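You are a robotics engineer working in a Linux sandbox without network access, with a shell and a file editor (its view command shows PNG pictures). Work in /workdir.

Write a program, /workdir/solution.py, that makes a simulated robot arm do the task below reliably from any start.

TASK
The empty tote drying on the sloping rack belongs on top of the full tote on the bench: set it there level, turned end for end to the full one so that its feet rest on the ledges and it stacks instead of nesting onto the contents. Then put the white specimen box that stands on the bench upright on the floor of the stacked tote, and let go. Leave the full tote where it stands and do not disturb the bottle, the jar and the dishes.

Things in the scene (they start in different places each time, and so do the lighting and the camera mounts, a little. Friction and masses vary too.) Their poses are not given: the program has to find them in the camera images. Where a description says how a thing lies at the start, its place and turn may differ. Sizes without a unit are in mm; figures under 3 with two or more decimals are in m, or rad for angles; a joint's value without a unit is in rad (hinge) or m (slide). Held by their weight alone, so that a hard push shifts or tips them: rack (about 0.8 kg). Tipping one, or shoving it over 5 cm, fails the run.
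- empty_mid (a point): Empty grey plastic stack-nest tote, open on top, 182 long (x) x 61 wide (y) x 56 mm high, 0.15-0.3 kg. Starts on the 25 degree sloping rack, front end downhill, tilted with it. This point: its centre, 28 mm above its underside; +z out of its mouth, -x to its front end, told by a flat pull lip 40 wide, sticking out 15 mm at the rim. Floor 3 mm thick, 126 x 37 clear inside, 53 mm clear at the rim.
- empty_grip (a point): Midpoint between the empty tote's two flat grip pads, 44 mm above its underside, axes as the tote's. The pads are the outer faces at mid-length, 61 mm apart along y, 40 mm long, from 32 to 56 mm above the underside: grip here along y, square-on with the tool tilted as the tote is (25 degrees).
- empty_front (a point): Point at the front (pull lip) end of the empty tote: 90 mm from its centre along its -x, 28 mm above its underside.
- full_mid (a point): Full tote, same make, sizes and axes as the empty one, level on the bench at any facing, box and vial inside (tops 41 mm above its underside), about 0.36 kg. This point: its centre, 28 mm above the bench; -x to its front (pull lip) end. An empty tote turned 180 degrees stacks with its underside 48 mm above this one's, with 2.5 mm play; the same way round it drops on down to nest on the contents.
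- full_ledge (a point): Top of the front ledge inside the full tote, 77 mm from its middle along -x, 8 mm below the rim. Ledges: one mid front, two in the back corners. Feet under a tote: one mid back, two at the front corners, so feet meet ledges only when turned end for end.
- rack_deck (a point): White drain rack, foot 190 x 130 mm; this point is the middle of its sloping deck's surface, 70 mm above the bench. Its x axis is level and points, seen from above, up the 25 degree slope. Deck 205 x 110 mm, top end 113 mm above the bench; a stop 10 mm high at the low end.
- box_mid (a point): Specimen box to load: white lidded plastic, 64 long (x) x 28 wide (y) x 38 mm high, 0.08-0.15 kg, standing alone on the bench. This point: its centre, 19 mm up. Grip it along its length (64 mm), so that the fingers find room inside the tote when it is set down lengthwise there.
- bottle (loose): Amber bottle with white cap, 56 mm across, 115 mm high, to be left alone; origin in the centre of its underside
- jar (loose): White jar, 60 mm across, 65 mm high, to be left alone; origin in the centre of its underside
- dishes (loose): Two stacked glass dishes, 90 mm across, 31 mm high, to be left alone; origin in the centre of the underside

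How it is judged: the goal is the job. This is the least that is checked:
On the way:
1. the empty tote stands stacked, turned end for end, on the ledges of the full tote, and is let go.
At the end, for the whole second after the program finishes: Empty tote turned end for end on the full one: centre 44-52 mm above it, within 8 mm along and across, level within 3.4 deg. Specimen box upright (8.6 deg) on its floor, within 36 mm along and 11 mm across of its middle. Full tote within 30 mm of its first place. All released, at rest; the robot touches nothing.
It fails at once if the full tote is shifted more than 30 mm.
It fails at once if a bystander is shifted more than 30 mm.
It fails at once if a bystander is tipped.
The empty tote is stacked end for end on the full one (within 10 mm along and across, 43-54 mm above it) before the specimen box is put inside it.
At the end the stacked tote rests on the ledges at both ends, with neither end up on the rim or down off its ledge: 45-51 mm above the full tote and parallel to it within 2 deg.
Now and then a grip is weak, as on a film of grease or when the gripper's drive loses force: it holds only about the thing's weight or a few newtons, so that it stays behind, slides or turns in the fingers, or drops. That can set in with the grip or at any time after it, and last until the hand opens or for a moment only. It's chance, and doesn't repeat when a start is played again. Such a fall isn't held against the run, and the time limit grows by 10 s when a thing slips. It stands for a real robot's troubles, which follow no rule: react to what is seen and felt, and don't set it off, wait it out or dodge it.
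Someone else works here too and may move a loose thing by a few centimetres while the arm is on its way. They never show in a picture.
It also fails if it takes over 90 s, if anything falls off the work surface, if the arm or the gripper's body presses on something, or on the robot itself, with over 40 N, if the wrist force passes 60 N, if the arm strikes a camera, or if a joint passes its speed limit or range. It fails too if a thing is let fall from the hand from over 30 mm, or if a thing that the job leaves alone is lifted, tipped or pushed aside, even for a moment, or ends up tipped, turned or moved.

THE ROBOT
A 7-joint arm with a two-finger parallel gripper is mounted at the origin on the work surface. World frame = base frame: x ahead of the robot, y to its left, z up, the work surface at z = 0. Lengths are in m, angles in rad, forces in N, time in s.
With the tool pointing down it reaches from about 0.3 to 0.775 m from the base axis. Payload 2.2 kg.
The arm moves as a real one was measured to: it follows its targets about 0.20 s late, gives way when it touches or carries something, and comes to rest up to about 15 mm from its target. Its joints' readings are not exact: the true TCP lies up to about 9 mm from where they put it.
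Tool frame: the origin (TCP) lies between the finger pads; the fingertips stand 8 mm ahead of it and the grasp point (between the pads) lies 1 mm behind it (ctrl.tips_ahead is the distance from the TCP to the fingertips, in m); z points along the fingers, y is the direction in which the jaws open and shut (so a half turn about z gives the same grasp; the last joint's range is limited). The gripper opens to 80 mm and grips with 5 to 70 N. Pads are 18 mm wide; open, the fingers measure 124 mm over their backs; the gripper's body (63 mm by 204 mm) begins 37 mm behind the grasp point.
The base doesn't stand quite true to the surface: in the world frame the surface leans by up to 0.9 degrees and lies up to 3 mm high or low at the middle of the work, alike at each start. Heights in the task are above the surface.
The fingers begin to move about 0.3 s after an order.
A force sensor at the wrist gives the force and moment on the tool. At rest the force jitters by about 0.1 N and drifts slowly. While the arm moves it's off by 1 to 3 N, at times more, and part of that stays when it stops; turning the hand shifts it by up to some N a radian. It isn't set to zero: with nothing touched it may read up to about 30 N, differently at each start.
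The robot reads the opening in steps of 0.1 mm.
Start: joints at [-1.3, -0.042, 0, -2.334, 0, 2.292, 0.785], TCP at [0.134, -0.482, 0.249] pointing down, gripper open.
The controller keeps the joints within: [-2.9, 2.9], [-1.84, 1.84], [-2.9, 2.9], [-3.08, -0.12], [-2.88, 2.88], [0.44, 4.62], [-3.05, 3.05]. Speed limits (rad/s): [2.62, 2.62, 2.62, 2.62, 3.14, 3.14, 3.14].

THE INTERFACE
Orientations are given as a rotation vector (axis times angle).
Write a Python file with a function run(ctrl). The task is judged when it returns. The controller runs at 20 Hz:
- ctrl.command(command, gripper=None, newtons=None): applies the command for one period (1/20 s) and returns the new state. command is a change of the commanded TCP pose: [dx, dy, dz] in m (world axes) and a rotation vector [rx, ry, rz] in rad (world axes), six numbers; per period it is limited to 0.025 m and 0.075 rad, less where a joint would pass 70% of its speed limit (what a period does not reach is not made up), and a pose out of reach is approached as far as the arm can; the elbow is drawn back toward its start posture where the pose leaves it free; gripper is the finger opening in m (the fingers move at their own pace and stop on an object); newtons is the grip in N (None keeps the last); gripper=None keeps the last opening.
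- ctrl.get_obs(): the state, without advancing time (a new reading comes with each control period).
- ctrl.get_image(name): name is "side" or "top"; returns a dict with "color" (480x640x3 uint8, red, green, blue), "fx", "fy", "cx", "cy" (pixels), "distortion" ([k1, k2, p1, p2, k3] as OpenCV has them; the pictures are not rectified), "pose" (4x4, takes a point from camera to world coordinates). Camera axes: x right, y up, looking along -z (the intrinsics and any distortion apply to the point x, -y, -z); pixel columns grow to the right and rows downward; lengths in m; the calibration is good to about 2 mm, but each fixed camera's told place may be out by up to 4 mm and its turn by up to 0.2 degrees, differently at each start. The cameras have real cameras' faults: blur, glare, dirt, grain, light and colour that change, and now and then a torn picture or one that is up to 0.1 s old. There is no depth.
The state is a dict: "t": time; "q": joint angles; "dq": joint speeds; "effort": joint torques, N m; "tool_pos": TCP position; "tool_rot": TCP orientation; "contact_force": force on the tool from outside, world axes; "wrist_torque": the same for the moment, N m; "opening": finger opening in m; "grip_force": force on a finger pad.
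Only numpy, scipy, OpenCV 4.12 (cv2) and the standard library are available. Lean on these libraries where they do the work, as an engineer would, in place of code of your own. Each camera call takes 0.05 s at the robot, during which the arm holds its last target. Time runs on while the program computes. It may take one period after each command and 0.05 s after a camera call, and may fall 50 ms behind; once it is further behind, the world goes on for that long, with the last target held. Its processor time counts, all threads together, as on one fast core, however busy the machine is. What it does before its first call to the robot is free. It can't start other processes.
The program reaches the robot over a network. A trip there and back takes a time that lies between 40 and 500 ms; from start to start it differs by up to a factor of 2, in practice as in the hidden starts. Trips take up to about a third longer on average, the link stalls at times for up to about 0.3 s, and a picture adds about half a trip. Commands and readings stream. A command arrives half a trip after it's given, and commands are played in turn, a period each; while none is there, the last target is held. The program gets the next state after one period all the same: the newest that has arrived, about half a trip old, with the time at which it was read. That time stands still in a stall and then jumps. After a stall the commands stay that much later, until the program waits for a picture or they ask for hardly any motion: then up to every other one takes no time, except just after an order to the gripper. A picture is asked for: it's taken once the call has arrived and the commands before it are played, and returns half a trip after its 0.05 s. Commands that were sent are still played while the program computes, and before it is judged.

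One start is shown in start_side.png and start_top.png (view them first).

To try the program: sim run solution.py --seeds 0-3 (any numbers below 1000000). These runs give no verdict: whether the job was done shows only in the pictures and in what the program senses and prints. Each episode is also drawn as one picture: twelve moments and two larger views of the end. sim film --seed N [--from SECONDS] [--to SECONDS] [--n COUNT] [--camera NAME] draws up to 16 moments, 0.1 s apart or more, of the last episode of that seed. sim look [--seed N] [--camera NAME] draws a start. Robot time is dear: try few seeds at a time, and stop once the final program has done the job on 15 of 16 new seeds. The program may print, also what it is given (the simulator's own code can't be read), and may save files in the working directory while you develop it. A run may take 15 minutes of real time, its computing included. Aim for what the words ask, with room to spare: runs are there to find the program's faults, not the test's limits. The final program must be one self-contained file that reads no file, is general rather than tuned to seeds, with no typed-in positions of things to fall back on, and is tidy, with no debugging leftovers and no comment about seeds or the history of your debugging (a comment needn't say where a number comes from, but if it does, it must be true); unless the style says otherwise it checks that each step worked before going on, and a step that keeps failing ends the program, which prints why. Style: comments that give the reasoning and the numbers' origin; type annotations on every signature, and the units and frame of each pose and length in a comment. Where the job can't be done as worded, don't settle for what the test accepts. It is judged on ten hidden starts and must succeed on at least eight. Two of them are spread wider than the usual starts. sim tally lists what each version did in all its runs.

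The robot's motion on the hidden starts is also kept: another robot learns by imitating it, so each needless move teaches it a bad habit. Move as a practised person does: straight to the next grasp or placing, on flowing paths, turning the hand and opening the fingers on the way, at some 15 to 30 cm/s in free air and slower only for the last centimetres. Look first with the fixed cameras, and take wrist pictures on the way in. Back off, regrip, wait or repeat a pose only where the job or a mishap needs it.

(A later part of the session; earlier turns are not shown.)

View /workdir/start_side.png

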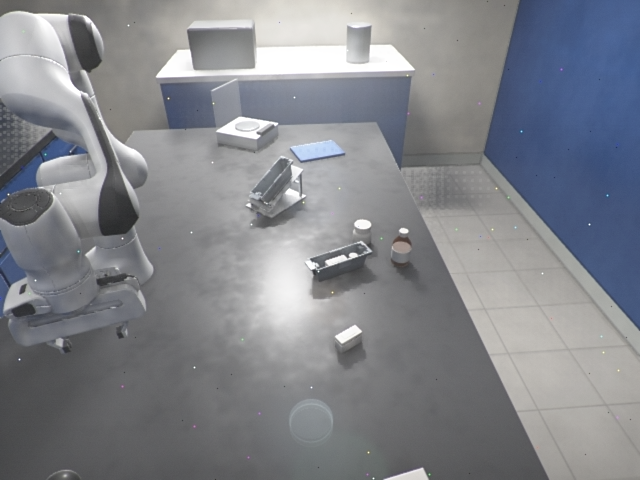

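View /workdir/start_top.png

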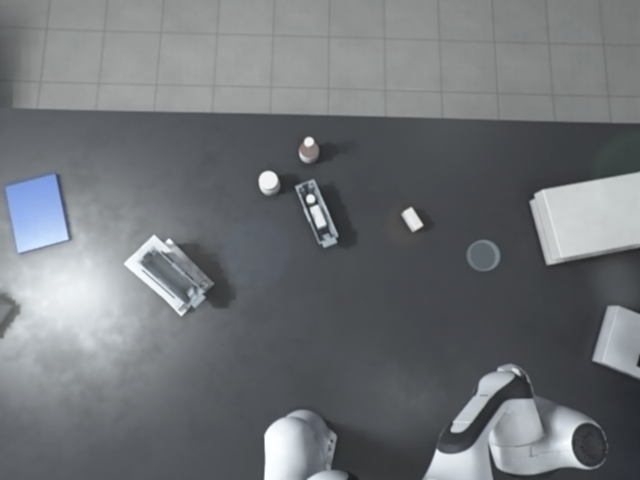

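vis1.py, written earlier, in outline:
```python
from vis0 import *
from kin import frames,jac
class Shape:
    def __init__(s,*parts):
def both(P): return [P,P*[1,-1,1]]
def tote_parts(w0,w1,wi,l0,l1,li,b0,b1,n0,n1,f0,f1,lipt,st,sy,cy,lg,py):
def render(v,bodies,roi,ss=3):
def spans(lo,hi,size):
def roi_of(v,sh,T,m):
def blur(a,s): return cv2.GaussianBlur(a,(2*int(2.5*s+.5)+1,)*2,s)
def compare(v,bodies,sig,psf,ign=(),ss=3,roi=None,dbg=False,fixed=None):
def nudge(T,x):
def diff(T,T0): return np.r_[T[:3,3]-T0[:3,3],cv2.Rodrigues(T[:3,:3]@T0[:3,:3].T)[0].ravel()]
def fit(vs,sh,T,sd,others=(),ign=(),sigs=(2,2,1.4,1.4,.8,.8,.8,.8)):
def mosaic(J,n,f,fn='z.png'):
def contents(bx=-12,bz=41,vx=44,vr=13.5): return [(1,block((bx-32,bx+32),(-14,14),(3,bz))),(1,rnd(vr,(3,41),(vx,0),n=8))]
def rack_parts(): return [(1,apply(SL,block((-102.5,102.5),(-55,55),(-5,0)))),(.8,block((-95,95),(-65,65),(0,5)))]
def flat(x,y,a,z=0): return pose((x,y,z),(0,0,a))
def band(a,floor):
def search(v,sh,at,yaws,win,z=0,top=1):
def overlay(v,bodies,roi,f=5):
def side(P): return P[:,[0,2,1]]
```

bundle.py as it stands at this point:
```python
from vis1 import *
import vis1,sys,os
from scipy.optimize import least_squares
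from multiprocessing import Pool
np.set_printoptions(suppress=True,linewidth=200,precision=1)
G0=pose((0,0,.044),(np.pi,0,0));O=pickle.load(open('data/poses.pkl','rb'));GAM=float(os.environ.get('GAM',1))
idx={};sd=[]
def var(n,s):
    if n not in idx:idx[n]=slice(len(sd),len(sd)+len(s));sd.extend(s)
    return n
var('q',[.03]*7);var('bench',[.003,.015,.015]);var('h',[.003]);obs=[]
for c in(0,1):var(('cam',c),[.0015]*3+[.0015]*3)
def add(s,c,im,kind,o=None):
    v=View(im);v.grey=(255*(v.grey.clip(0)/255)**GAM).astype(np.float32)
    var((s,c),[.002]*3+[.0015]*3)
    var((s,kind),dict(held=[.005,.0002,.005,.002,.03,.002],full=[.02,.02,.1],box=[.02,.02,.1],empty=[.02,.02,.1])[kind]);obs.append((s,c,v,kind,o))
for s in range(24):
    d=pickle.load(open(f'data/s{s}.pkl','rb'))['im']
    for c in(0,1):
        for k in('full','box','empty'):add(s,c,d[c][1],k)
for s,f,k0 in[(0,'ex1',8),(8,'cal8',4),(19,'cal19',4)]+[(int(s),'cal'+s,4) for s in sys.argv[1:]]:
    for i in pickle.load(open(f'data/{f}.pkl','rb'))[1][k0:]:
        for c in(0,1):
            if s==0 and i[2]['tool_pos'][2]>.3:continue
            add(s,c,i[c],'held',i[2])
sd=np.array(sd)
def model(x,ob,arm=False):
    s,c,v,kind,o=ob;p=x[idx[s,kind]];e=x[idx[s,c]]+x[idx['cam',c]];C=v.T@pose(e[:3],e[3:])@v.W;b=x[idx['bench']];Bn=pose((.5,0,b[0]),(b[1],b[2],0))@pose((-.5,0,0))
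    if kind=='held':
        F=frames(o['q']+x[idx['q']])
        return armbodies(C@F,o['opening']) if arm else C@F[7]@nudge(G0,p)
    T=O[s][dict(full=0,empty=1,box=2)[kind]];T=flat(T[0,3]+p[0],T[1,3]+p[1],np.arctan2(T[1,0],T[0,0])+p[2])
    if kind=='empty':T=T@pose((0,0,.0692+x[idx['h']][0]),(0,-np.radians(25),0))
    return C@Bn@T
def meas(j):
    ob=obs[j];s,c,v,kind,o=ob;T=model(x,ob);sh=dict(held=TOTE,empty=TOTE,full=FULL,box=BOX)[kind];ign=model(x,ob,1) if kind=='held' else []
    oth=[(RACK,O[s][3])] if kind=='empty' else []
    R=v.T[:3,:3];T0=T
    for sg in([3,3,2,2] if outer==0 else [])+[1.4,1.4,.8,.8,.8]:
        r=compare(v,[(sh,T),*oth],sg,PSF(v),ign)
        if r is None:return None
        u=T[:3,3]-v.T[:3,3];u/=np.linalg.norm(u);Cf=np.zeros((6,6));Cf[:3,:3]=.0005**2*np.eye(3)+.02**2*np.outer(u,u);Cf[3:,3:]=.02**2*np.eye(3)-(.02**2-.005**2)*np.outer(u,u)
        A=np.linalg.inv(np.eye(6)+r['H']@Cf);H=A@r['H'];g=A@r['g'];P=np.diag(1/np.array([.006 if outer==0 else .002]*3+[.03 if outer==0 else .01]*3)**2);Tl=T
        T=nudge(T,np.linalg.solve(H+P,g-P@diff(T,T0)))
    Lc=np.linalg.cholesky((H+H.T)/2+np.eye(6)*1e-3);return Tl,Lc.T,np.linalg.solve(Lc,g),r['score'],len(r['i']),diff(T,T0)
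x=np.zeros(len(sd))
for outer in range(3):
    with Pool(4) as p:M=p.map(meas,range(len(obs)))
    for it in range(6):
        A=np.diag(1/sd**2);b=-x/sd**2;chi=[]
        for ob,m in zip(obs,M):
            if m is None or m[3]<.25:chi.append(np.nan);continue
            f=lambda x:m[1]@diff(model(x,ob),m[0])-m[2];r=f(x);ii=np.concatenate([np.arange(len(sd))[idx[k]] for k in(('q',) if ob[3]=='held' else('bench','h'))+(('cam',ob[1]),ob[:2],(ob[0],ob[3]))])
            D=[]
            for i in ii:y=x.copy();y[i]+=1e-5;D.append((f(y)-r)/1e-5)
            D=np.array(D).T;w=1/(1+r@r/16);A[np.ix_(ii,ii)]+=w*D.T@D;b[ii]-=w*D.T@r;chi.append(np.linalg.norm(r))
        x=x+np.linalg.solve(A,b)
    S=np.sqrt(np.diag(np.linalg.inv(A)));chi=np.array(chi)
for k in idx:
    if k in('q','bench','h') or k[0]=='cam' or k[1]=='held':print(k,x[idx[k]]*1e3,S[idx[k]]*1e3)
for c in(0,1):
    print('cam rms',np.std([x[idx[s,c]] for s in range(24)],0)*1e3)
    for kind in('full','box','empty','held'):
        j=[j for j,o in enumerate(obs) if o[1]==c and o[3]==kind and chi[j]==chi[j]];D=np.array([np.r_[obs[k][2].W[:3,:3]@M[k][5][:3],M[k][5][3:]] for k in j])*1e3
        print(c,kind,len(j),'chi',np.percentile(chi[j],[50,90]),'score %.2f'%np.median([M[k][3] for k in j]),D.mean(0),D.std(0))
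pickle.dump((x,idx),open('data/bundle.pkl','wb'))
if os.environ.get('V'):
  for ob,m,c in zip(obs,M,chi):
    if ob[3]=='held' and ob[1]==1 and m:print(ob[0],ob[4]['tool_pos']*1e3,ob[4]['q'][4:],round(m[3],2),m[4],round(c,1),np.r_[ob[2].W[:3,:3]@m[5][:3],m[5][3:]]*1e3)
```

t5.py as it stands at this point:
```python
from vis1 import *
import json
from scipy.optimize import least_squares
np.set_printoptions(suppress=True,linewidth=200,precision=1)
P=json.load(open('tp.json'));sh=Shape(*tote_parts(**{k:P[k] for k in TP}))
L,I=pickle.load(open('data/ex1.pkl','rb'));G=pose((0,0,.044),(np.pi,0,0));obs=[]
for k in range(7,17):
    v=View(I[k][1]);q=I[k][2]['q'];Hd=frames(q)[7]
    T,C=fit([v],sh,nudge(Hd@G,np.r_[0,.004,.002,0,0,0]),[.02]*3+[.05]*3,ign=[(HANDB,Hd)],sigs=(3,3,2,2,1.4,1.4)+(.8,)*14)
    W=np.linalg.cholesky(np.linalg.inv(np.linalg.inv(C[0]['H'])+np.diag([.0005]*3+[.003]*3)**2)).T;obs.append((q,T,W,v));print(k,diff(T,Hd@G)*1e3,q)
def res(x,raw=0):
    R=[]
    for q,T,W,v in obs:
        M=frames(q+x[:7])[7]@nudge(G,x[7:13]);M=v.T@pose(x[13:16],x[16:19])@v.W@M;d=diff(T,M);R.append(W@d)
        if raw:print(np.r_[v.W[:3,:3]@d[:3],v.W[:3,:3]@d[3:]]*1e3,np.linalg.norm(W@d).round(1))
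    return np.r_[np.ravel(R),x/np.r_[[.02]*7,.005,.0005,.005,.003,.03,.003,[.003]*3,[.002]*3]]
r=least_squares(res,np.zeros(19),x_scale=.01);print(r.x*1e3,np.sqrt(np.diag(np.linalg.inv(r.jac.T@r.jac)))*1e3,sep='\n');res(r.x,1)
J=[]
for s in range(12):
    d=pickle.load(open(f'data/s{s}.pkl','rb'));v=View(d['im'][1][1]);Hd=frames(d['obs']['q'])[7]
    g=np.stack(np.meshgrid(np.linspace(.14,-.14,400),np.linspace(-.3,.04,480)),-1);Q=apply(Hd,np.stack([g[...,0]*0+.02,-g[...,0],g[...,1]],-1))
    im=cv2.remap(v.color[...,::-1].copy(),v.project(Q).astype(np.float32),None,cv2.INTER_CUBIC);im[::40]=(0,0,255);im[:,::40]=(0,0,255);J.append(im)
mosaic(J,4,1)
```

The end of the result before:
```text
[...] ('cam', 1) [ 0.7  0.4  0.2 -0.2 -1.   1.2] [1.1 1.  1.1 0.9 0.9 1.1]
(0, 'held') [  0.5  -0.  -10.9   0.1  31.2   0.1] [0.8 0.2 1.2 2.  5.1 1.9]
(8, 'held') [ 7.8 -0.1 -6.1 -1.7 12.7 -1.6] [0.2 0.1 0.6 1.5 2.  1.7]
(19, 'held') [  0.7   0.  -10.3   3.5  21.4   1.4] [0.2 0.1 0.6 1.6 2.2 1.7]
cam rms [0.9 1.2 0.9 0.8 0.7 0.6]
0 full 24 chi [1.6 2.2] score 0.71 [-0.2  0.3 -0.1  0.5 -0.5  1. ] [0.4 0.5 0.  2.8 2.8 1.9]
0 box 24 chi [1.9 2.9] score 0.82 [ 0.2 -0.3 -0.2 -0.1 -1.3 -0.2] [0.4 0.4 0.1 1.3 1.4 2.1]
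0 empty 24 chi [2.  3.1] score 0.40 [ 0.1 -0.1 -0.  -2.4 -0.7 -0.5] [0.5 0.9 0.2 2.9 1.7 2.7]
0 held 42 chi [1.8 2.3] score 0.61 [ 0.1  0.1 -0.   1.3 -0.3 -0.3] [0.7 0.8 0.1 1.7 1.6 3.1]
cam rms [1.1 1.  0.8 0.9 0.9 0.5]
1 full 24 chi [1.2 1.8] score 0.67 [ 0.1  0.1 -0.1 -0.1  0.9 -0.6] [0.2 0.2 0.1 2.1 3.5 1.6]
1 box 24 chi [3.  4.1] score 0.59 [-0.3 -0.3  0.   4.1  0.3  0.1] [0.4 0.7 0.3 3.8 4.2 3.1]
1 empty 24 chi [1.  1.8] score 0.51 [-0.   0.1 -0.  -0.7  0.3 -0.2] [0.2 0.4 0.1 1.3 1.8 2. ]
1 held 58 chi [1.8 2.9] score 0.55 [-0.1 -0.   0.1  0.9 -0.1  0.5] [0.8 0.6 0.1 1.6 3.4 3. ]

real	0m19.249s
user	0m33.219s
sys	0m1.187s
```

```bash
cd /workdir; export OPENBLAS_NUM_THREADS=1; python3 - <<'E'
s=open('bundle.py').read()
s=s.replace("var('q',[.03]*7)","var('q',[.03]*7+[float(os.environ.get('BL',1e-6))]*7+[float(os.environ.get('FX',1e-8))]*7)")
s=s.replace("F=frames(o['q']+x[idx['q']])","d=x[idx['q']];F=frames(o['q']+d[:7]+d[7:14]*o['s']+d[14:]*o['effort'])")
s=s.replace("""    for i in pickle.load(open(f'data/{f}.pkl','rb'))[1][k0:]:
""","""    D=pickle.load(open(f'data/{f}.pkl','rb'));Ls=[l[2] for l in D[0]]
    for i in D[1]:
        sg=np.zeros(7);Q=[o['q'] for o in Ls if o['t']<i[2]['t']]+[i[2]['q']]
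        for d in np.diff(Q,axis=0):sg=np.clip(sg+d/.002,-1,1)
        i[2]['s']=sg
    grasp[s]=D[1][k0-2][2]
    for i in D[1][k0:]:
""").replace("obs=[]\n","obs=[];grasp={}\n",1)
s+='''
for s,o in grasp.items():
    E=model(x,(s,0,obs[0][2],'empty',None));Hh=model(x,(s,0,obs[0][2],'held',o));print(s,diff(np.linalg.inv(E)@Hh,np.eye(4))*1e3)
'''
open('bundle.py','w').write(s)
E
GAM=1.5 python3 bundle.py | grep -v -e full -e box -e empty; GAM=1.5 BL=.003 python3 bundle.py| grep -v -e full -e box -e empty;  GAM=1.5 FX=.001 python3 bundle.py| grep -v -e full -e box -e empty
```

```text
q [  1.7   5.7   0.2   0.1  20.1 -16.3 -21.9  -0.   -0.    0.   -0.   -0.    0.   -0.   -0.   -0.   -0.   -0.    0.   -0.   -0. ] [2.5 1.6 2.3 1.4 1.6 1.2 2.3 0.  0.  0.  0.  0.  0.  0.  0.  0.  0.  0.  0.  0.  0. ]
bench [-1.1  6.9  2.7] [0.9 1.5 1.5]
h [1.] [0.6]
('cam', 0) [-0.1  0.2 -1.3  0.8 -0.4  1.1] [1.2 1.1 1.1 1.  1.  1. ]
('cam', 1) [ 0.7 -0.1 -0.4 -0.7 -1.4  1.4] [1.1 1.  1.1 0.8 0.9 1.1]
(0, 'held') [  1.2  -0.1 -10.7   0.1  30.5  -0. ] [0.8 0.2 1.1 2.  4.8 1.9]
(8, 'held') [ 7.8 -0.  -6.2 -1.8 13.5 -1.5] [0.2 0.1 0.5 1.4 1.9 1.7]
(19, 'held') [  0.6  -0.  -10.    3.6  20.9   1.5] [0.2 0.1 0.5 1.6 2.2 1.7]
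cam rms [0.8 1.1 0.8 0.8 0.6 0.7]
0 held 41 chi [1.7 2.5] score 0.62 [ 0.1  0.1 -0.   1.  -0.  -0.4] [0.8 0.7 0.1 1.6 1.3 3.4]
cam rms [1.1 1.1 0.7 0.8 0.9 0.6]
1 held 58 chi [1.6 3.4] score 0.57 [-0.1  0.   0.1  0.3 -0.1  0.5] [0.8 0.7 0.1 1.8 3.3 2.9]
0 [ -0.4   0.6   0.2 -15.3   8.   14.9]
8 [-1.2  2.5 -1.2  5.4  6.1  5.6]
19 [ 1.8  2.5 -1.3 -7.4 -3.   1.6]
q [  1.4   5.3   0.4  -0.1  19.9 -16.3 -21.7  -0.1  -0.4   0.1  -0.5  -0.2  -0.1  -1.3  -0.   -0.   -0.   -0.    0.   -0.   -0. ] [2.7 1.6 2.4 1.5 1.6 1.3 2.4 0.3 0.3 0.3 0.3 0.9 0.5 1.1 0.  0.  0.  0.  0.  0.  0. ]
bench [-0.9  6.9  2.9] [0.9 1.5 1.5]
h [1.1] [0.6]
('cam', 0) [-0.1  0.2 -1.2  0.9 -0.5  1.1] [1.2 1.1 1.1 1.  1.  1. ]
('cam', 1) [ 0.7 -0.1 -0.4 -0.8 -1.3  1.4] [1.1 1.  1.1 0.9 0.9 1.1]
(0, 'held') [  1.   -0.1 -11.2   0.1  30.2   0. ] [0.8 0.2 1.2 2.  4.9 1.9]
(8, 'held') [ 7.7 -0.  -6.3 -1.8 13.3 -1.5] [0.2 0.1 0.6 1.4 1.9 1.7]
(19, 'held') [  0.6  -0.  -10.1   3.6  20.7   1.4] [0.2 0.1 0.6 1.6 2.2 1.7]
cam rms [0.8 1.1 0.8 0.8 0.6 0.7]
0 held 41 chi [1.7 2.5] score 0.60 [ 0.1  0.1 -0.   1.1 -0.  -0.4] [0.8 0.7 0.1 1.6 1.3 3.5]
cam rms [1.1 1.1 0.7 0.8 0.9 0.6]
1 held 58 chi [1.7 3.4] score 0.57 [-0.1 -0.   0.1  0.4 -0.1  0.5] [0.8 0.7 0.1 1.8 3.4 2.8]
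0 [ -0.5   0.2   0.6 -15.3   8.2  13.4]
8 [-1.3  2.7 -1.1  5.3  6.3  7. ]
19 [ 1.8  2.4 -1.1 -7.7 -3.1  0.3]
q [  1.5   2.2   0.3   0.9  20.1 -15.8 -21.5  -0.   -0.    0.   -0.   -0.    0.   -0.   -0.2  -0.1  -0.   -0.1   0.1  -0.4  -0.1] [2.7 3.3 2.4 3.8 1.7 2.3 2.4 0.  0.  0.  0.  0.  0.  0.  0.3 0.  0.1 0.2 0.8 0.6 1. ]
bench [-0.5  7.1  2.9] [1.1 1.5 1.5]
h [1.] [0.6]
('cam', 0) [-0.1  0.2 -1.3  0.9 -0.4  1.1] [1.2 1.1 1.1 1.  1.  1. ]
('cam', 1) [ 0.8  0.1 -0.5 -0.9 -1.3  1.2] [1.1 1.1 1.1 0.9 0.9 1.1]
(0, 'held') [  1.2  -0.1 -10.7   0.1  30.   -0. ] [0.8 0.2 1.2 2.  4.9 1.9]
(8, 'held') [ 7.8 -0.  -6.4 -1.8 13.5 -1.6] [0.2 0.1 0.6 1.4 1.9 1.7]
(19, 'held') [  0.6  -0.  -10.1   3.7  21.1   1.5] [0.2 0.1 0.6 1.6 2.2 1.7]
cam rms [0.8 1.1 0.7 0.8 0.6 0.7]
0 held 41 chi [1.7 2.4] score 0.60 [ 0.1  0.1 -0.   1.1  0.  -0.4] [0.8 0.6 0.1 1.5 1.3 3.3]
cam rms [1.1 1.1 0.7 0.8 0.9 0.6]
1 held 58 chi [1.6 3.4] score 0.57 [-0.1  0.   0.1  0.3  0.1  0.5] [0.8 0.7 0.1 1.8 3.3 2.8]
0 [ -0.3   0.3   0.2 -15.5   8.   13.8]
8 [-1.   2.3 -1.1  4.7  6.   5.7]
19 [ 1.9  2.1 -1.3 -7.8 -3.2  1.3]
```

```bash
cd /workdir; export OPENBLAS_NUM_THREADS=1; cat > p1.py <<'E'
"""Stack the empty tote end for end on the full one, then load the specimen box into it.

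The totes have 2.5 mm of play and a pixel covers nearly 3 mm, so poses are found by drawing a model of each
thing and shifting it until it matches the picture.  One Kalman filter holds the things and both cameras:
the held tote and the full one are then measured against each other, and the cameras' errors largely cancel.

Conventions: lengths in m, angles in rad, forces in N, times in s, in the world (base) frame, unless a comment
says otherwise.  A pose is a 4x4 matrix from a thing's own frame to the world.  A thing's own frame has the
task's axes and its origin in the middle of its underside.  A twist is a shift (m) and a rotation vector (rad)
about the thing's origin, both in world axes.
"""
from __future__ import annotations

from itertools import product
from typing import Any, Callable, NamedTuple, Sequence

import cv2
import numpy as np
from scipy.linalg import block_diag
from scipy.spatial import ConvexHull

Array = np.ndarray
Span = Sequence[float]  # (from, to)
cv2.setNumThreads(1)  # all threads count against the clock


class Failure(Exception):
    """A step keeps failing: the program ends and prints why."""


# ---------------------------------------------------------------- geometry


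def pose(shift: Sequence[float] = (0, 0, 0), turn: Sequence[float] = (0, 0, 0)) -> Array:
    """Pose from a position (m) and a rotation vector (rad), both in the parent frame."""
    out = np.eye(4)
    out[:3, :3] = cv2.Rodrigues(np.array(turn, float))[0]
    out[:3, 3] = shift
    return out


def apply(frame: Array, points: Array) -> Array:
    """Take points from a pose's own frame to its parent frame (unit: that of the pose)."""
    return points @ frame[:3, :3].T + frame[:3, 3]


def nudge(frame: Array, twist: Array) -> Array:
    """A world pose moved by a twist."""
    out = pose(frame[:3, 3] + twist[:3], twist[3:])
    out[:3, :3] = out[:3, :3] @ frame[:3, :3]
    return out


def between(start: Array, end: Array) -> Array:
    """The twist that takes one world pose to another."""
    turn = end[:3, :3] @ start[:3, :3].T
    axis = (turn - turn.T)[(2, 0, 1), (1, 2, 0)] / 2  # unlike cv2.Rodrigues, this keeps the tiniest turns
    angle = np.arctan2(np.linalg.norm(axis), (np.trace(turn) - 1) / 2)
    return np.r_[end[:3, 3] - start[:3, 3], axis / max(np.sinc(angle / np.pi), 1e-9)]


def spread(sigma: Sequence[float], frame: Array) -> Array:
    """Covariance of a twist whose six standard deviations (m, rad) lie along the axes of a world pose."""
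    axes = block_diag(frame[:3, :3], frame[:3, :3])
    return axes @ np.diag(np.square(sigma)) @ axes.T


# The bench's surface as a world pose, and what must be added to the joint readings (rad).  Both came out of one
# least-squares fit to pictures of things at rest in 24 starts and of the held tote in some 60 arm poses.
BENCH = pose((0, 0, 0.0003), (0.0069, 0.0027, 0))
JOINT_OFFSETS = np.array([0.0017, 0.0057, 0.0002, 0.0001, 0.0201, -0.0163, -0.0219])
# The Franka arm's modified Denavit-Hartenberg table: a (m), d (m), sine of alpha.
DH = ((0, .333, 0), (0, 0, -1), (0, .316, 1), (.0825, 0, 1), (-.0825, .384, -1), (0, 0, 1), (.088, 0, 1))
TOOL = pose((0, 0, 0.2112), (0, 0, -np.pi / 4))  # TCP in the last link's frame; reproduces the reported tool pose
DOWN = pose(turn=(np.pi, 0, 0))  # turns a frame with z up into a tool frame pointing down
END_FOR_END = pose(turn=(0, 0, np.pi))


def on_bench(x: float, y: float, yaw: float = 0.0) -> Array:
    """World pose of a thing standing at x, y (m) on the bench, turned by yaw (rad)."""
    return BENCH @ pose((x, y, 0), (0, 0, yaw))


def links(q: Array) -> Array:
    """World poses of the seven links and the TCP at joint angles q (rad)."""
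    frames = [np.eye(4)]
    for (a, d, sa), c, s in zip(DH, np.cos(q), np.sin(q)):
        ca = 1 - abs(sa)
        frames.append(frames[-1] @ [[c, -s, 0, a], [s * ca, c * ca, -sa, -sa * d], [s * sa, c * sa, ca, ca * d],
                                    [0, 0, 0, 1]])
    return np.array(frames[1:] + [frames[-1] @ TOOL])


def jacobian(frames: Array) -> Array:
    """6x7 matrix from joint motion (rad) to the TCP's twist, at the given link poses."""
    axes = frames[:7, :3, 2]
    return np.vstack([np.cross(axes, frames[7, :3, 3] - frames[:7, :3, 3]).T, axes.T])


# ---------------------------------------------------------------- models (typed in mm, own frame)


def block(x: Span, y: Span, z: Span, x_top: Span = (), y_top: Span = ()) -> Array:
    """Corners (mm) of a block, which may taper to another x and y extent at its second z."""
    return np.array([*product(x, y, z[:1]), *product(x_top or x, y_top or y, z[1:])], float)


def drum(radius: float, z: Span, x: float = 0.0, top_radius: float = 0.0) -> Array:
    """Corners (mm) of a twelve-sided stand-in for an upright cylinder or cone, centred at x."""
    angles = np.arange(12) * np.pi / 6
    return np.array([(x + r * np.cos(a), r * np.sin(a), h)
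                     for r, h in zip((radius, top_radius or radius), z) for a in angles])


class Shape:
    """A union of convex parts, each given as (rough brightness 0..1, corners in mm) and kept in m, own frame."""

    def __init__(self, *parts: tuple[float, Array]) -> None:
        faces, planes, tones, patches, patch_ids = [], [], [], [], {}
        for tone, corners in parts:
            corners = corners / 1000
            equations = ConvexHull(corners).equations
            for plane in equations[np.unique(equations.round(6) + 0.0, axis=0, return_index=True)[1]]:
                face = corners[np.abs(corners @ plane[:3] + plane[3]) < 1e-7]
                rays = face - face.mean(0)
                faces.append(face[np.argsort(np.arctan2(np.cross(rays[0], rays) @ plane[:3], rays @ rays[0]))])
                planes.append(plane)
                tones.append(tone)
                # Faces in about one plane (to 5 mm) catch the same light: they form one patch of one brightness.
                key = (tone, *np.round(plane[:3] * 4), round(plane[3] / 0.005))
                patches.append(patch_ids.setdefault(key, len(patch_ids)))
        size = max(map(len, faces)) + 1
        self.faces = np.array([np.vstack([face] + [face[:1]] * (size - len(face))) for face in faces])  # closed loops
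        self.planes, self.tones, self.patches = np.array(planes), np.array(tones), np.array(patches)
        self.corners = np.vstack([corners for _, corners in parts]) / 1000
        self.centre = (self.corners.min(0) + self.corners.max(0)) / 2
        along = np.linspace(0, 1, 17)[:, None, None, None]
        points = (self.faces[:, 1:] * along + self.faces[:, :-1] * (1 - along)).reshape(-1, 3)
        self.outline = points[np.unique(np.round(points / 0.004), axis=0, return_index=True)[1]]  # for clearances


def tote_parts() -> list[tuple[float, Array]]:
    """The tote (mm): the task's sizes where it gives them, the rest fitted to pictures of it."""
    halves = [block((-80.1, 66.2), (18.1, 20.8), (0, 48), (-89.6, 75.6), (24.9, 28.3)),  # side wall
              block((-89.6, 89.6), (24.9, 28.3), (48, 56), (-91.2, 91.2), (26, 29.6)),  # side rim
              block((-20, 20), (23, 30.5), (32, 56)),  # grip pad
              block((-80.1, -76.3), (13.5, 20.8), (0, 48), (-89.6, -85.8), (6.5, 28.3)),  # front foot: end,
              block((-80.1, -63), (13.5, 16.5), (0, 48), (-89.6, -71.9), (6.5, 9.5)),  # inner side
              block((-80.1, -63), (13.5, 20.8), (0, 3)),  # and sole
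              block((63, 66.2), (2.6, 20.8), (0, 48), (71.9, 75.6), (9, 28.3)),  # back wall
              block((63, 80.1), (2.6, 4.6), (0, 48), (71.9, 89.6), (9, 11)),  # side of the back foot
              block((71.9, 89.6), (11, 28.3), (45, 48)),  # back ledge
              block((82, 87.4), (10.3, 26), (48, 56))]  # its stop
    end_rim = block((85.8, 89.6), (-28.3, 28.3), (48, 56), (87.4, 91.2), (-29.6, 29.6))
    middle = [block((-66.2, 66.2), (-20.8, 20.8), (0, 3)),  # floor
              block((-106, -91.2), (-20, 20), (52.7, 56)),  # pull lip
              block((-66.2, -63), (-13.5, 13.5), (0, 48), (-75.6, -71.9), (-6.5, 6.5)),  # front wall
              block((-89.6, -71.9), (-6.5, 6.5), (45, 48)),  # front ledge
              block((-87.4, -82), (-7.3, 7.3), (48, 56)),  # its stop
              block((76.3, 80.1), (-4.6, 4.6), (0, 48), (85.8, 89.6), (-11, 11)),  # end of the back foot
              end_rim, end_rim * (-1, 1, 1)]
    return [(0.55, part) for part in halves + [half * (1, -1, 1) for half in halves] + middle]


SLOPE = (0, -np.radians(25), 0)  # the deck's turn in the rack's frame
TOTE_ON_RACK = pose((0, 0, 0.0702), SLOPE)  # rack frame; measured, with the tote against the stop
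RACK_PARTS = [(1.0, apply(pose((0, 0, 70), SLOPE), block((-102.5, 102.5), (-55, 55), (-5, 0)))),
              (0.8, block((-95, 95), (-65, 65), (0, 5)))]
LOADED_RACK = Shape(*RACK_PARTS, *[(tone, apply(TOTE_ON_RACK, part / 1000) * 1000) for tone, part in tote_parts()])
SHAPES = {"rack": Shape(*RACK_PARTS),
          "empty": Shape(*tote_parts()),
          "full": Shape(*tote_parts(), (1.0, block((-44, 20), (-14, 14), (3, 41))), (1.0, drum(13.6, (3, 41), 45))),
          "box": Shape((1.0, block((-32, 32), (-14, 14), (0, 38)))),
          "jar": Shape((0.9, drum(30, (0, 50))), (1.0, drum(27, (50, 65)))),
          "bottle": Shape((0.7, drum(28, (0, 75))), (0.45, drum(28, (75, 97), 0, 13)), (1.0, drum(14, (97, 115)))),
          "dishes": Shape((0.6, drum(46, (0, 30))), (0.45, drum(40, (30, 31))))}
BYSTANDERS = ("jar", "bottle", "dishes")
# Generous outlines of the arm's links (index, shape in that link's frame), to leave out what the arm hides.
ARM_SHAPES = [(2, Shape((1.0, drum(75, (-320, 60))))),
              (3, Shape((1.0, np.vstack([drum(70, (-70, 120)), drum(60, (-60, 60), -82) + (0, 100, 0)])))),
              (4, Shape((1.0, drum(66, (-300, -170))),
                        (1.0, np.vstack([drum(54, (30, 128))[:, (0, 2, 1)],
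                                         block((-35, 35), (20, 95), (-190, -170))])))),
              (5, Shape((1.0, np.vstack([drum(54, (-40, 58)), drum(43, (-45, 45), 88)])))),
              (6, Shape((1.0, drum(48, (-88, 107))))),
              (7, Shape((1.0, block((-30, 30), (-103, 103), (-104, -37), (-20, 20))),
                        (1.0, block((-33, 33), (-104, 108), (-135, -100)))))]
FINGER = Shape((1.0, block((-11, 11), (9, 27), (-38, 9), (-10, 10), (0, 14))))  # tool frame, jaws shut

Body = tuple[Shape, Array]  # a shape and its world pose
Window = tuple[int, int, int, int]  # left, top, width, height (pixels)


# ---------------------------------------------------------------- pictures


def blur(image: Array, sigma: float) -> Array:
    """Gaussian blur, sigma in pixels."""
    return cv2.GaussianBlur(image, (2 * int(2.5 * sigma + 0.5) + 1,) * 2, sigma)


def shrink(image: Array, window: Window) -> Array:
    """Average a supersampled drawing down to the pixels of its window."""
    return cv2.resize(image.astype(np.float32), window[2:], interpolation=cv2.INTER_AREA)


def integers_between(low: Array, high: Array, size: int) -> tuple[Array, Array]:
    """All pairs (i, n) with low[i] <= n < high[i] and 0 <= n < size."""
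    low, high = (np.clip(np.ceil(end), 0, size).astype(int) for end in (low, high))
    counts = np.maximum(high - low, 0)
    index = np.repeat(np.arange(len(counts)), counts)
    return index, np.arange(len(index)) + (low - np.cumsum(counts) + counts)[index]


def features(grey: Array, floor: float) -> Array:
    """Edge direction (two channels) and local lightness, freed of contrast above floor (grey levels)."""
    gy, gx = np.gradient(blur(grey, 0.7))
    energy = gx * gx + gy * gy + floor ** 2
    band = blur(grey, 0.8) - blur(grey, 3)
    return np.dstack([blur((gx * gx - gy * gy) / energy, 0.8), blur(2 * gx * gy / energy, 0.8),
                      0.5 * band / np.sqrt(blur(band * band, 2.5) + floor ** 2)])


class Match(NamedTuple):
    """What one picture says about one pose."""
    information: Array  # 6x6, on the twist
    pull: Array  # information times the twist toward a better fit
    score: float  # share of the picture's edge strength that the model explains
    pixels: int  # how many were compared


class View:
    """One rectified picture, with the camera's world pose (x right, y down, z ahead) and the arm as it stood."""

    def __init__(self, name: str, image: dict[str, Any], arm: list[Body]) -> None:
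        self.name, self.arm = name, arm
        self.lens = np.array([[image["fx"], 0, image["cx"]], [0, image["fy"], image["cy"]], [0, 0, 1]])
        self.pose = image["pose"] @ DOWN
        self.softness = {"top": 0.8, "side": 0.4}[name]  # the camera's own blur, pixels
        grey = image["color"].mean(2, dtype=np.float32)
        # Partly undo the gamma curve: it makes blurred bright things look larger than they are.
        grey = 255 * (grey / 255) ** 1.5
        maps = cv2.initUndistortRectifyMap(self.lens, np.array(image["distortion"]), None, self.lens,
                                           grey.shape[::-1], cv2.CV_32FC1)
        self.grey = cv2.remap(grey, *maps, cv2.INTER_CUBIC)

    def project(self, points: Array) -> Array:
        """Pixels at which world points (m) appear."""
        rays = apply(np.linalg.inv(self.pose), points) @ self.lens.T
        return rays[..., :2] / rays[..., 2:]

    def on_level(self, pixel: Array, point: Array) -> Array:
        """The world point (m) seen at a pixel that lies as high above the bench as the given world point."""
        ray = self.pose[:3, :3] @ np.linalg.solve(self.lens, [*pixel, 1])
        return self.pose[:3, 3] + ray * (BENCH[:3, 2] @ (point - self.pose[:3, 3])) / (BENCH[:3, 2] @ ray)

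    def window(self, points: Array, margin: int) -> Window:
        """The part of the picture round some world points (m), with a margin in pixels."""
        pixels, size = self.project(points), np.array(self.grey.shape[::-1])
        low = np.clip(np.floor(pixels.min(0)) - margin, 0, size - 8).astype(int)
        high = np.clip(np.ceil(pixels.max(0)) + margin, low + 8, size).astype(int)
        return (*low, *(high - low))

    def cut(self, window: Window) -> Array:
        """The grey levels in a window."""
        left, top, width, height = window
        return self.grey[top:top + height, left:left + width]

    def draw(self, bodies: Sequence[Body], window: Window, fine: int) -> tuple[Array, Array, Array, Array]:
        """Draw bodies at fine samples a pixel.  Returns patch number (0: background) and inverse depth (1/m) for
        each sample, then body number and rough brightness for each patch.

        This is a scanline z-buffer because OpenCV's polygon fill has no depth, and fattens the thin rims."""
        width, height = window[2] * fine, window[3] * fine
        lens = [[fine, 0, fine * (.5 - window[0]) - .5], [0, fine, fine * (.5 - window[1]) - .5], [0, 0, 1]] @ self.lens
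        to_camera, unproject = np.linalg.inv(self.pose), np.linalg.inv(lens)
        owners, tones, buffer = [-1], [0.3], np.zeros(width * height, np.int64)
        for number, (shape, frame) in enumerate(bodies):
            seen = to_camera @ frame
            corners = apply(seen, shape.corners) @ lens.T
            corners = corners[:, :2] / corners[:, 2:]
            if (corners.max(0) < 0).any() or (corners.min(0) > (width, height)).any():
                continue
            normals = shape.planes[:, :3] @ seen[:3, :3].T
            distances = shape.planes[:, 3] - normals @ seen[:3, 3]
            front = np.flatnonzero(distances > 1e-3)
            ramps = -normals[front] @ unproject / distances[front, None]  # inverse depth is linear in the pixels
            x, y, z = (apply(seen, shape.faces[front]) @ lens.T).transpose(2, 0, 1)
            x, y = x / z, y / z
            face, row = integers_between(y.min(1), y.max(1), height)
            crosses = np.diff(y[face] <= row[:, None])
            crossing = x[face, :-1] + (row[:, None] - y[face, :-1]) * (np.diff(x) / (np.diff(y) + 1e-12))[face]
            run, column = integers_between(np.where(crosses, crossing, width).min(1),
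                                           np.where(crosses, crossing, 0).max(1), width)
            nearness = (ramps[face, 1] * row + ramps[face, 2])[run] + ramps[face, 0][run] * column
            patch = (len(owners) + shape.patches[front[face]])[run]
            np.maximum.at(buffer, (row * width)[run] + column, (nearness * 1e6).astype(np.int64) * 1024 + patch)
            shade = np.zeros(shape.patches.max() + 1)  # lit from above
            shade[shape.patches] = shape.tones * (0.55 + 0.45 * np.maximum(shape.planes[:, :3] @ frame[2, :3], 0))
            owners += [number] * len(shade)
            tones += list(shade)
        buffer = buffer.reshape(height, width)
        return buffer % 1024, (buffer // 1024).astype(np.float32) / 1e6, np.array(owners), np.array(tones)

    def visible(self, body: Body, others: Sequence[Body]) -> float:
        """Share of a body that neither the others nor the arm hide."""
        window = self.window(apply(body[1], body[0].corners), 1)
        patches, _, owners, _ = self.draw([body, *others, *self.arm], window, 1)
        return (owners[patches] == 0).sum() / max((self.draw([body], window, 1)[0] > 0).sum(), 1)

    def search(self, shape: Shape, frames: Sequence[Array], reach: float, peaks: int) -> list[tuple[float, Array]]:
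        """Slide a shape from each world pose up to reach (m) over the bench; (likeness, world pose), best first."""
        centre = apply(frames[0], shape.centre)
        radius = np.linalg.norm(shape.corners - shape.centre, axis=1).max()
        area = self.window(centre + block((-reach, reach), (-reach, reach), (0, 0)),
                           int(radius * self.lens[0, 0] / np.linalg.norm(centre - self.pose[:3, 3])) + 8)
        channels = 3 if self.name == "top" else 2  # from the side, glare makes the bench lighter or darker
        picture = features(self.cut(area), 4)[..., :channels] * (self.draw(self.arm, area, 1)[0] == 0)[..., None]
        found = []
        for frame in frames:
            window = self.window(apply(frame, shape.corners), 4)
            if window[2] > area[2] or window[3] > area[3]:
                continue
            patches, _, _, tones = self.draw([(shape, frame)], window, 2)
            template = np.ascontiguousarray(features(shrink(tones[patches], window), 0.03)[..., :channels])
            likeness = cv2.matchTemplate(picture, template, cv2.TM_CCORR_NORMED)
            centre = apply(frame, shape.centre)
            for _ in range(peaks):
                _, best, _, at = cv2.minMaxLoc(likeness)
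                cv2.circle(likeness, at, 6, -1, -1)
                shift = self.on_level(self.project(centre) + at + area[:2] - window[:2], centre) - centre
                found.append((best, pose(shift) @ frame))
        return sorted(found, key=lambda item: -item[0])

    def match(self, body: Body, others: Sequence[Body], sigma: float) -> Match:
        """Compare a body, drawn among the others, with the picture blurred by sigma (pixels).

        The light is unknown, so each patch gets the brightness that fits best.  Differences of neighbouring pixels
        are compared, not grey levels, so that soft shadows and glare count for little."""
        shape, frame = body
        window = left, top, width, height = self.window(apply(frame, shape.corners), int(4 + 2 * sigma))
        fine, softness = 3, np.hypot(sigma, self.softness)
        patches, nearness, owners, _ = self.draw([body, *others, *self.arm], window, fine)
        owner = owners[patches]
        hidden = shrink(owner > len(others), window)
        own = cv2.dilate(np.where(owner == 0, nearness, 0)[1::fine, 1::fine], np.ones((2 * int(sigma + 1.5) + 1,) * 2))
        covered = cv2.dilate(np.where(owner > 0, nearness, 0)[1::fine, 1::fine], np.ones((3, 3))) > own * 1.005
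        usable = (own > 0) & (blur(hidden, sigma + 0.5) < 0.05) & ~(covered & (shrink(owner == 0, window) == 0))
        usable[(0, -1), :] = usable[:, (0, -1)] = False
        at = np.flatnonzero(usable)
        if len(at) < 60:
            return Match(np.zeros((6, 6)), np.zeros(6), 0.0, 0)

        def steps(flat: Array) -> Array:
            return np.concatenate([flat[at + 1] - flat[at - 1], flat[at + width] - flat[at - width]])

        # How much of each pixel every patch covers.  Large surfaces round the body take their shading from the picture.
        used = np.flatnonzero(np.bincount(patches.ravel()))
        pixel = (np.arange(height * fine) // fine * width)[:, None] + np.arange(width * fine) // fine
        cover = np.bincount((pixel * len(used) + np.searchsorted(used, np.arange(len(owners)))[patches]).ravel(),
                            minlength=height * width * len(used)).reshape(height, width, -1)
        cover = cover[..., owners[used] <= len(others)].astype(np.float32) / fine ** 2
        used, grey = used[owners[used] <= len(others)], self.cut(window)
        for k in np.flatnonzero((owners[used] != 0) & (cover.sum((0, 1)) > 150)):
            pure = cv2.erode((cover[..., k] > 0.99).astype(np.float32), np.ones((3, 3)))
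            shading = ((blur(grey * pure, 2) + 0.02 * blur(grey * pure, 6) + 1e-5 * grey.mean())
                       / (blur(pure, 2) + 0.02 * blur(pure, 6) + 1e-5))
            cover[..., k] *= shading / grey.mean()
        cover = blur(cover, softness).reshape(height * width, -1)
        basis, wanted = steps(cover), steps(blur(grey, sigma).ravel())
        weights, ridge = np.ones_like(wanted), 0.01 * np.eye(len(used))
        for _ in range(3):  # Cauchy weights discount dirt, hot pixels and clutter
            weighted = basis.T * weights
            normal = weighted @ basis + ridge
            levels = np.linalg.solve(normal, weighted @ wanted + 0.01 * grey.mean()).astype(np.float32)
            residual = wanted - basis @ levels
            noise = 1.5 * np.median(np.abs(residual)) + 0.5
            weights = 1 / (1 + (residual / (2.4 * noise)) ** 2)

        # How the drawing changes with the body's twist, less what other brightnesses could do as well.
        gy, gx = np.gradient((cover @ levels).reshape(height, width))
        rays = np.c_[at % width + left, at // width + top, np.ones(len(at))] @ np.linalg.inv(self.lens).T
        depth = 1 / own.ravel()[at, None]
        lever = apply(self.pose, rays * depth) - frame[:3, 3]
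        change = 0
        for axis, slope in enumerate((gx, gy)):
            flow = self.lens[axis, axis] / depth * (self.pose[:3, axis] - rays[:, axis, None] * self.pose[:3, 2])
            change = change - steps(slope.ravel())[:, None] * np.tile(np.c_[flow, np.cross(lever, flow)], (2, 1))
        change -= basis @ np.linalg.solve(normal, weighted @ change)
        weighted = change.T * weights / (noise ** 2 * 4 * np.pi * softness ** 2)  # blurred pixels share their noise
        information = weighted @ change

        # However sharp the picture, glare and model faults leave about 0.5 mm and 5 mrad of doubt in the picture's
        # plane, and 20 mm and 20 mrad out of it.
        doubt = spread((0.0005, 0.0005, 0.02, 0.02, 0.02, 0.005), self.facing(frame[:3, 3]))
        discount = np.linalg.inv(np.eye(6) + information @ doubt)
        score = 1 - np.square(residual).sum() / max(np.square(wanted).sum(), 1.0)
        return Match(discount @ information, discount @ weighted @ residual, float(score), len(at))

    def facing(self, point: Array) -> Array:
        """The camera's world pose, turned to look straight at a world point (m)."""
        ray = point - self.pose[:3, 3]
        return nudge(self.pose, np.r_[0, 0, 0, np.cross(self.pose[:3, 2], ray / np.linalg.norm(ray))])


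def fit(views: Sequence[View], body: Body, others: Sequence[Body], doubt: Array,
        sigmas: Sequence[float] = (2, 2, 1.4, 1.4, 0.8, 0.8)) -> tuple[float, Array]:
    """Gauss-Newton fit from coarse to fine blur (pixels), held to its start by the twist covariance doubt.
    Returns the score, averaged over the compared pixels, and the world pose."""
    shape, frame = body
    prior = np.linalg.inv(doubt)
    for sigma in sigmas:
        matches = [view.match((shape, frame), others, sigma) for view in views]
        frame = nudge(frame, np.linalg.solve(prior + sum(m.information for m in matches),
                                             sum(m.pull for m in matches) - prior @ between(body[1], frame)))
    return sum(m.score * m.pixels for m in matches) / max(sum(m.pixels for m in matches), 1), frame
E
cat > p2.py <<'E'


# ---------------------------------------------------------------- what is where

# Covariances of a twist, from standard deviations in m and rad.
STANDING = spread((0.02, 0.02, 0.0003, 0.001, 0.001, 0.15), BENCH)  # flat on the bench, place and facing open
ON_DECK = spread((0.02, 0.02, 0.0007, 0.012, 0.012, 0.1), BENCH)  # against the rack's stop, which fixes its height
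ANYHOW = spread((0.02, 0.02, 0.01, 0.15, 0.15, 0.15), BENCH)
CAMERA_DOUBT = spread((0.002,) * 3 + (0.0015,) * 3, BENCH)  # about half the 4 mm and 0.2 degrees the task allows
GOOD_SCORE = 0.5  # least score of a fit that is believed


class Scene:
    """World poses of the cameras and the things, with one covariance over all their twists."""

    NAMES = ("top", "side", *SHAPES)

    def __init__(self) -> None:
        self.poses: dict[str, Array] = {}
        self.covariance = np.eye(6 * len(self.NAMES))
        self.freedom: dict[str, Array] = {}  # covariance of the ways in which each may be found moved

    def slot(self, name: str) -> slice:
        """Where a twist lies in the covariance."""
        return slice(6 * self.NAMES.index(name), 6 * self.NAMES.index(name) + 6)

    def shift(self, name: str, frame: Array, keep: Array, noise: Array) -> None:
        """Give a new world pose, whose error is the 6x6 matrix keep times the old one's, plus noise (covariance)."""
        slot = self.slot(name)
        self.poses[name] = frame
        self.covariance[slot] = keep @ self.covariance[slot]
        self.covariance[:, slot] = self.covariance[:, slot] @ keep.T
        self.covariance[slot, slot] += noise

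    def put(self, name: str, frame: Array, doubt: Array) -> None:
        """Start afresh from a world pose with the given twist covariance."""
        self.shift(name, frame, np.zeros((6, 6)), doubt)
        self.freedom[name] = doubt

    def bodies(self, *but: str) -> list[Body]:
        """The things found so far, but for the named ones."""
        return [(SHAPES[name], frame) for name, frame in self.poses.items() if name in SHAPES and name not in but]

    def adopt(self, view: View) -> View:
        """Give a new picture the best known pose of its camera."""
        if view.name not in self.poses:
            self.put(view.name, view.pose, CAMERA_DOUBT)
        view.pose = self.poses[view.name]
        return view

    def refine(self, views: Sequence[View], names: Sequence[str]) -> None:
        """Iterated Kalman update of all poses from the named things' looks in the pictures."""
        start, prior = dict(self.poses), np.linalg.inv(self.covariance)
        total = np.zeros(len(prior))
        for sigma in (1.4, 1.4, 0.8, 0.8, 0.8):
            information, pull = prior.copy(), -prior @ total
            for view, name in product(views, names):
                match = view.match((SHAPES[name], self.poses[name]), self.bodies(name, "dishes"), sigma)
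                if sigma < 1 and match.score < GOOD_SCORE:
                    continue
                link = np.zeros((6, len(prior)))  # a camera's twist moves the thing the other way in its picture
                link[:, self.slot(name)] = np.eye(6)
                link[:, self.slot(view.name)] = -np.eye(6)
                link[:3, self.slot(view.name)][:, 3:] = np.cross(np.eye(3), (self.poses[name] - view.pose)[:3, 3])
                information += link.T @ match.information @ link
                pull += link.T @ match.pull
            total += np.linalg.solve(information, pull)
            self.poses = {name: nudge(frame, total[self.slot(name)]) for name, frame in start.items()}
            for view in views:
                self.adopt(view)
        self.covariance = np.linalg.inv(information)

    def hunt(self, view: View, shape: Shape, lies: Sequence[Array], yaws: Sequence[float], doubt: Array,
             accept: Callable[[Array], bool]) -> tuple[float, Array]:
        """Search all the bench in front of the robot in a top picture; returns the score and the world pose.
        lies: ways the shape may rest (poses in the bench's frame); yaws: rad; accept: filter on world poses."""
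        found = []
        for y in (-0.4, 0.0, 0.4):  # in tiles, since the perspective changes across the picture
            found += view.search(shape, [on_bench(0.55, y, yaw) @ lie for lie in lies for yaw in yaws], 0.24, 2)
        starts: list[tuple[float, Array]] = []
        for likeness, frame in sorted(found, key=lambda item: -item[0]):
            gaps = (between(other, frame) * (1, 1, 1, 0.05, 0.05, 0.05) for _, other in starts)  # 0.05 m a radian
            if len(starts) < 4 and accept(frame) and all(np.linalg.norm(gap) > 0.025 for gap in gaps):
                starts.append((likeness, frame))
        fits = [(likeness, *fit([view], (shape, frame), self.bodies("dishes"), doubt))
                for likeness, frame in starts if likeness > 0.75 * starts[0][0]]
        return max(fits, key=lambda item: item[0] + item[1], default=(0, 0.0, BENCH))[1:]

    def apart(self, frame: Array) -> bool:
        """Whether a world pose is clear of the things found so far (no two stand within 45 mm, centre to outline)."""
        return all(np.linalg.norm((apply(other, shape.outline) - frame[:3, 3])[:, :2], axis=1).min() > 0.03
                   for shape, other in self.bodies())

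    def survey(self, top: View, side: View) -> str:
        """Find everything at the start.  Returns the name of a thing that could not be found, or ''."""
        circle = np.radians(range(0, 360, 10))
        for name, shape, yaws in (("rack", LOADED_RACK, circle), ("full", SHAPES["full"], circle),
                                  ("box", SHAPES["box"], circle[:18:2]), *((n, SHAPES[n], [0]) for n in BYSTANDERS)):
            score, frame = self.hunt(top, shape, [np.eye(4)], yaws, STANDING, self.apart)
            if score >= GOOD_SCORE:
                self.put(name, frame, STANDING)
            elif name not in BYSTANDERS:
                return name
            if name == "rack":  # the tote may sit up to some 15 mm to either side on the deck
                _, tote = max((fit([top], (SHAPES["empty"], frame @ pose((0, y, 0)) @ TOTE_ON_RACK), self.bodies(),
                                   ON_DECK) for y in (-0.01, 0, 0.01)), key=lambda item: item[0])
                self.put("empty", tote, ON_DECK)
                self.put("rack", fit([top], (SHAPES["rack"], frame), self.bodies("rack"), STANDING)[1], STANDING)
        self.refine([top, side], ["empty", "full", "box"])
        return ""
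E
cat p1.py p2.py > sol.py; cat > v1.py <<'E'
from sol import *
import pickle,time,sys
from vis1 import mosaic
np.set_printoptions(suppress=True,linewidth=200,precision=2)
def armb(o):
    F=links(o['q']+JOINT_OFFSETS);return [(s,F[k]) for k,s in ARM_SHAPES]+[(FINGER,F[7]@t@pose((0,o['opening']/2,0))) for t in(np.eye(4),END_FOR_END)]
def over(v,im,bodies,win,f=3):
    ids=v.draw(bodies,win,f)[0];g=cv2.resize(v.cut(win),None,fx=f,fy=f,interpolation=cv2.INTER_CUBIC).clip(0,255);g=cv2.cvtColor((255*(g/255)**.667).astype(np.uint8),cv2.COLOR_GRAY2BGR)
    e=(ids!=np.roll(ids,1,0))|(ids!=np.roll(ids,1,1));g[e]=g[e]*.5+np.array([0,0,127]);return g
def start(s):
    d=pickle.load(open(f'data/s{s}.pkl','rb'));S=Scene();V=[S.adopt(View(n,i,armb(d['obs']))) for n,i in d['im'][:2]];t=time.time();r=S.survey(*V);return S,V,r,time.time()-t
def one(s):
    S,V,r,t=start(s)
    sc=np.array([[v.match((SHAPES[n],S.poses[n]),S.bodies(n),.8).score if n in S.poses else -1 for n in SHAPES] for v in V])
    return f'{s} {r} {t:.2f} {sc.ravel()} {(np.linalg.inv(S.poses["rack"]@TOTE_ON_RACK)@S.poses["empty"])[:3,3]*1e3}',over(V[0],0,S.bodies(),(110,130,410,220),2)[:,:,:],S
if __name__=='__main__':
    from multiprocessing import Pool
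    with Pool(4) as p:R=p.map(one,range(24))
    for r in R:print(r[0])
    pickle.dump([r[2] for r in R],open('data/scenes.pkl','wb'));mosaic([r[1] for r in R],4,.65)
E
python3 v1.py
```

View /workdir/z.png

```text
multiprocessing.pool.RemoteTraceback: 
"""
Traceback (most recent call last):
  File "/workdir/v1.py", line 15, in one
    return f'{s} {r} {t:.2f} {sc.ravel()} {(np.linalg.inv(S.poses["rack"]@TOTE_ON_RACK)@S.poses["empty"])[:3,3]*1e3}',over(V[0],0,S.bodies(),(110,130,410,220),2)[:,:,:],S
                                                          ~~~~~~~^^^^^^^^
KeyError: 'rack'
"""

The above exception was the direct cause of the following exception:

Traceback (most recent call last):
  File "/workdir/v1.py", line 18, in <module>
    with Pool(4) as p:R=p.map(one,range(24))
                        ~~~~~^^^^^^^^^^^^^^^
KeyError: 'rack'
```

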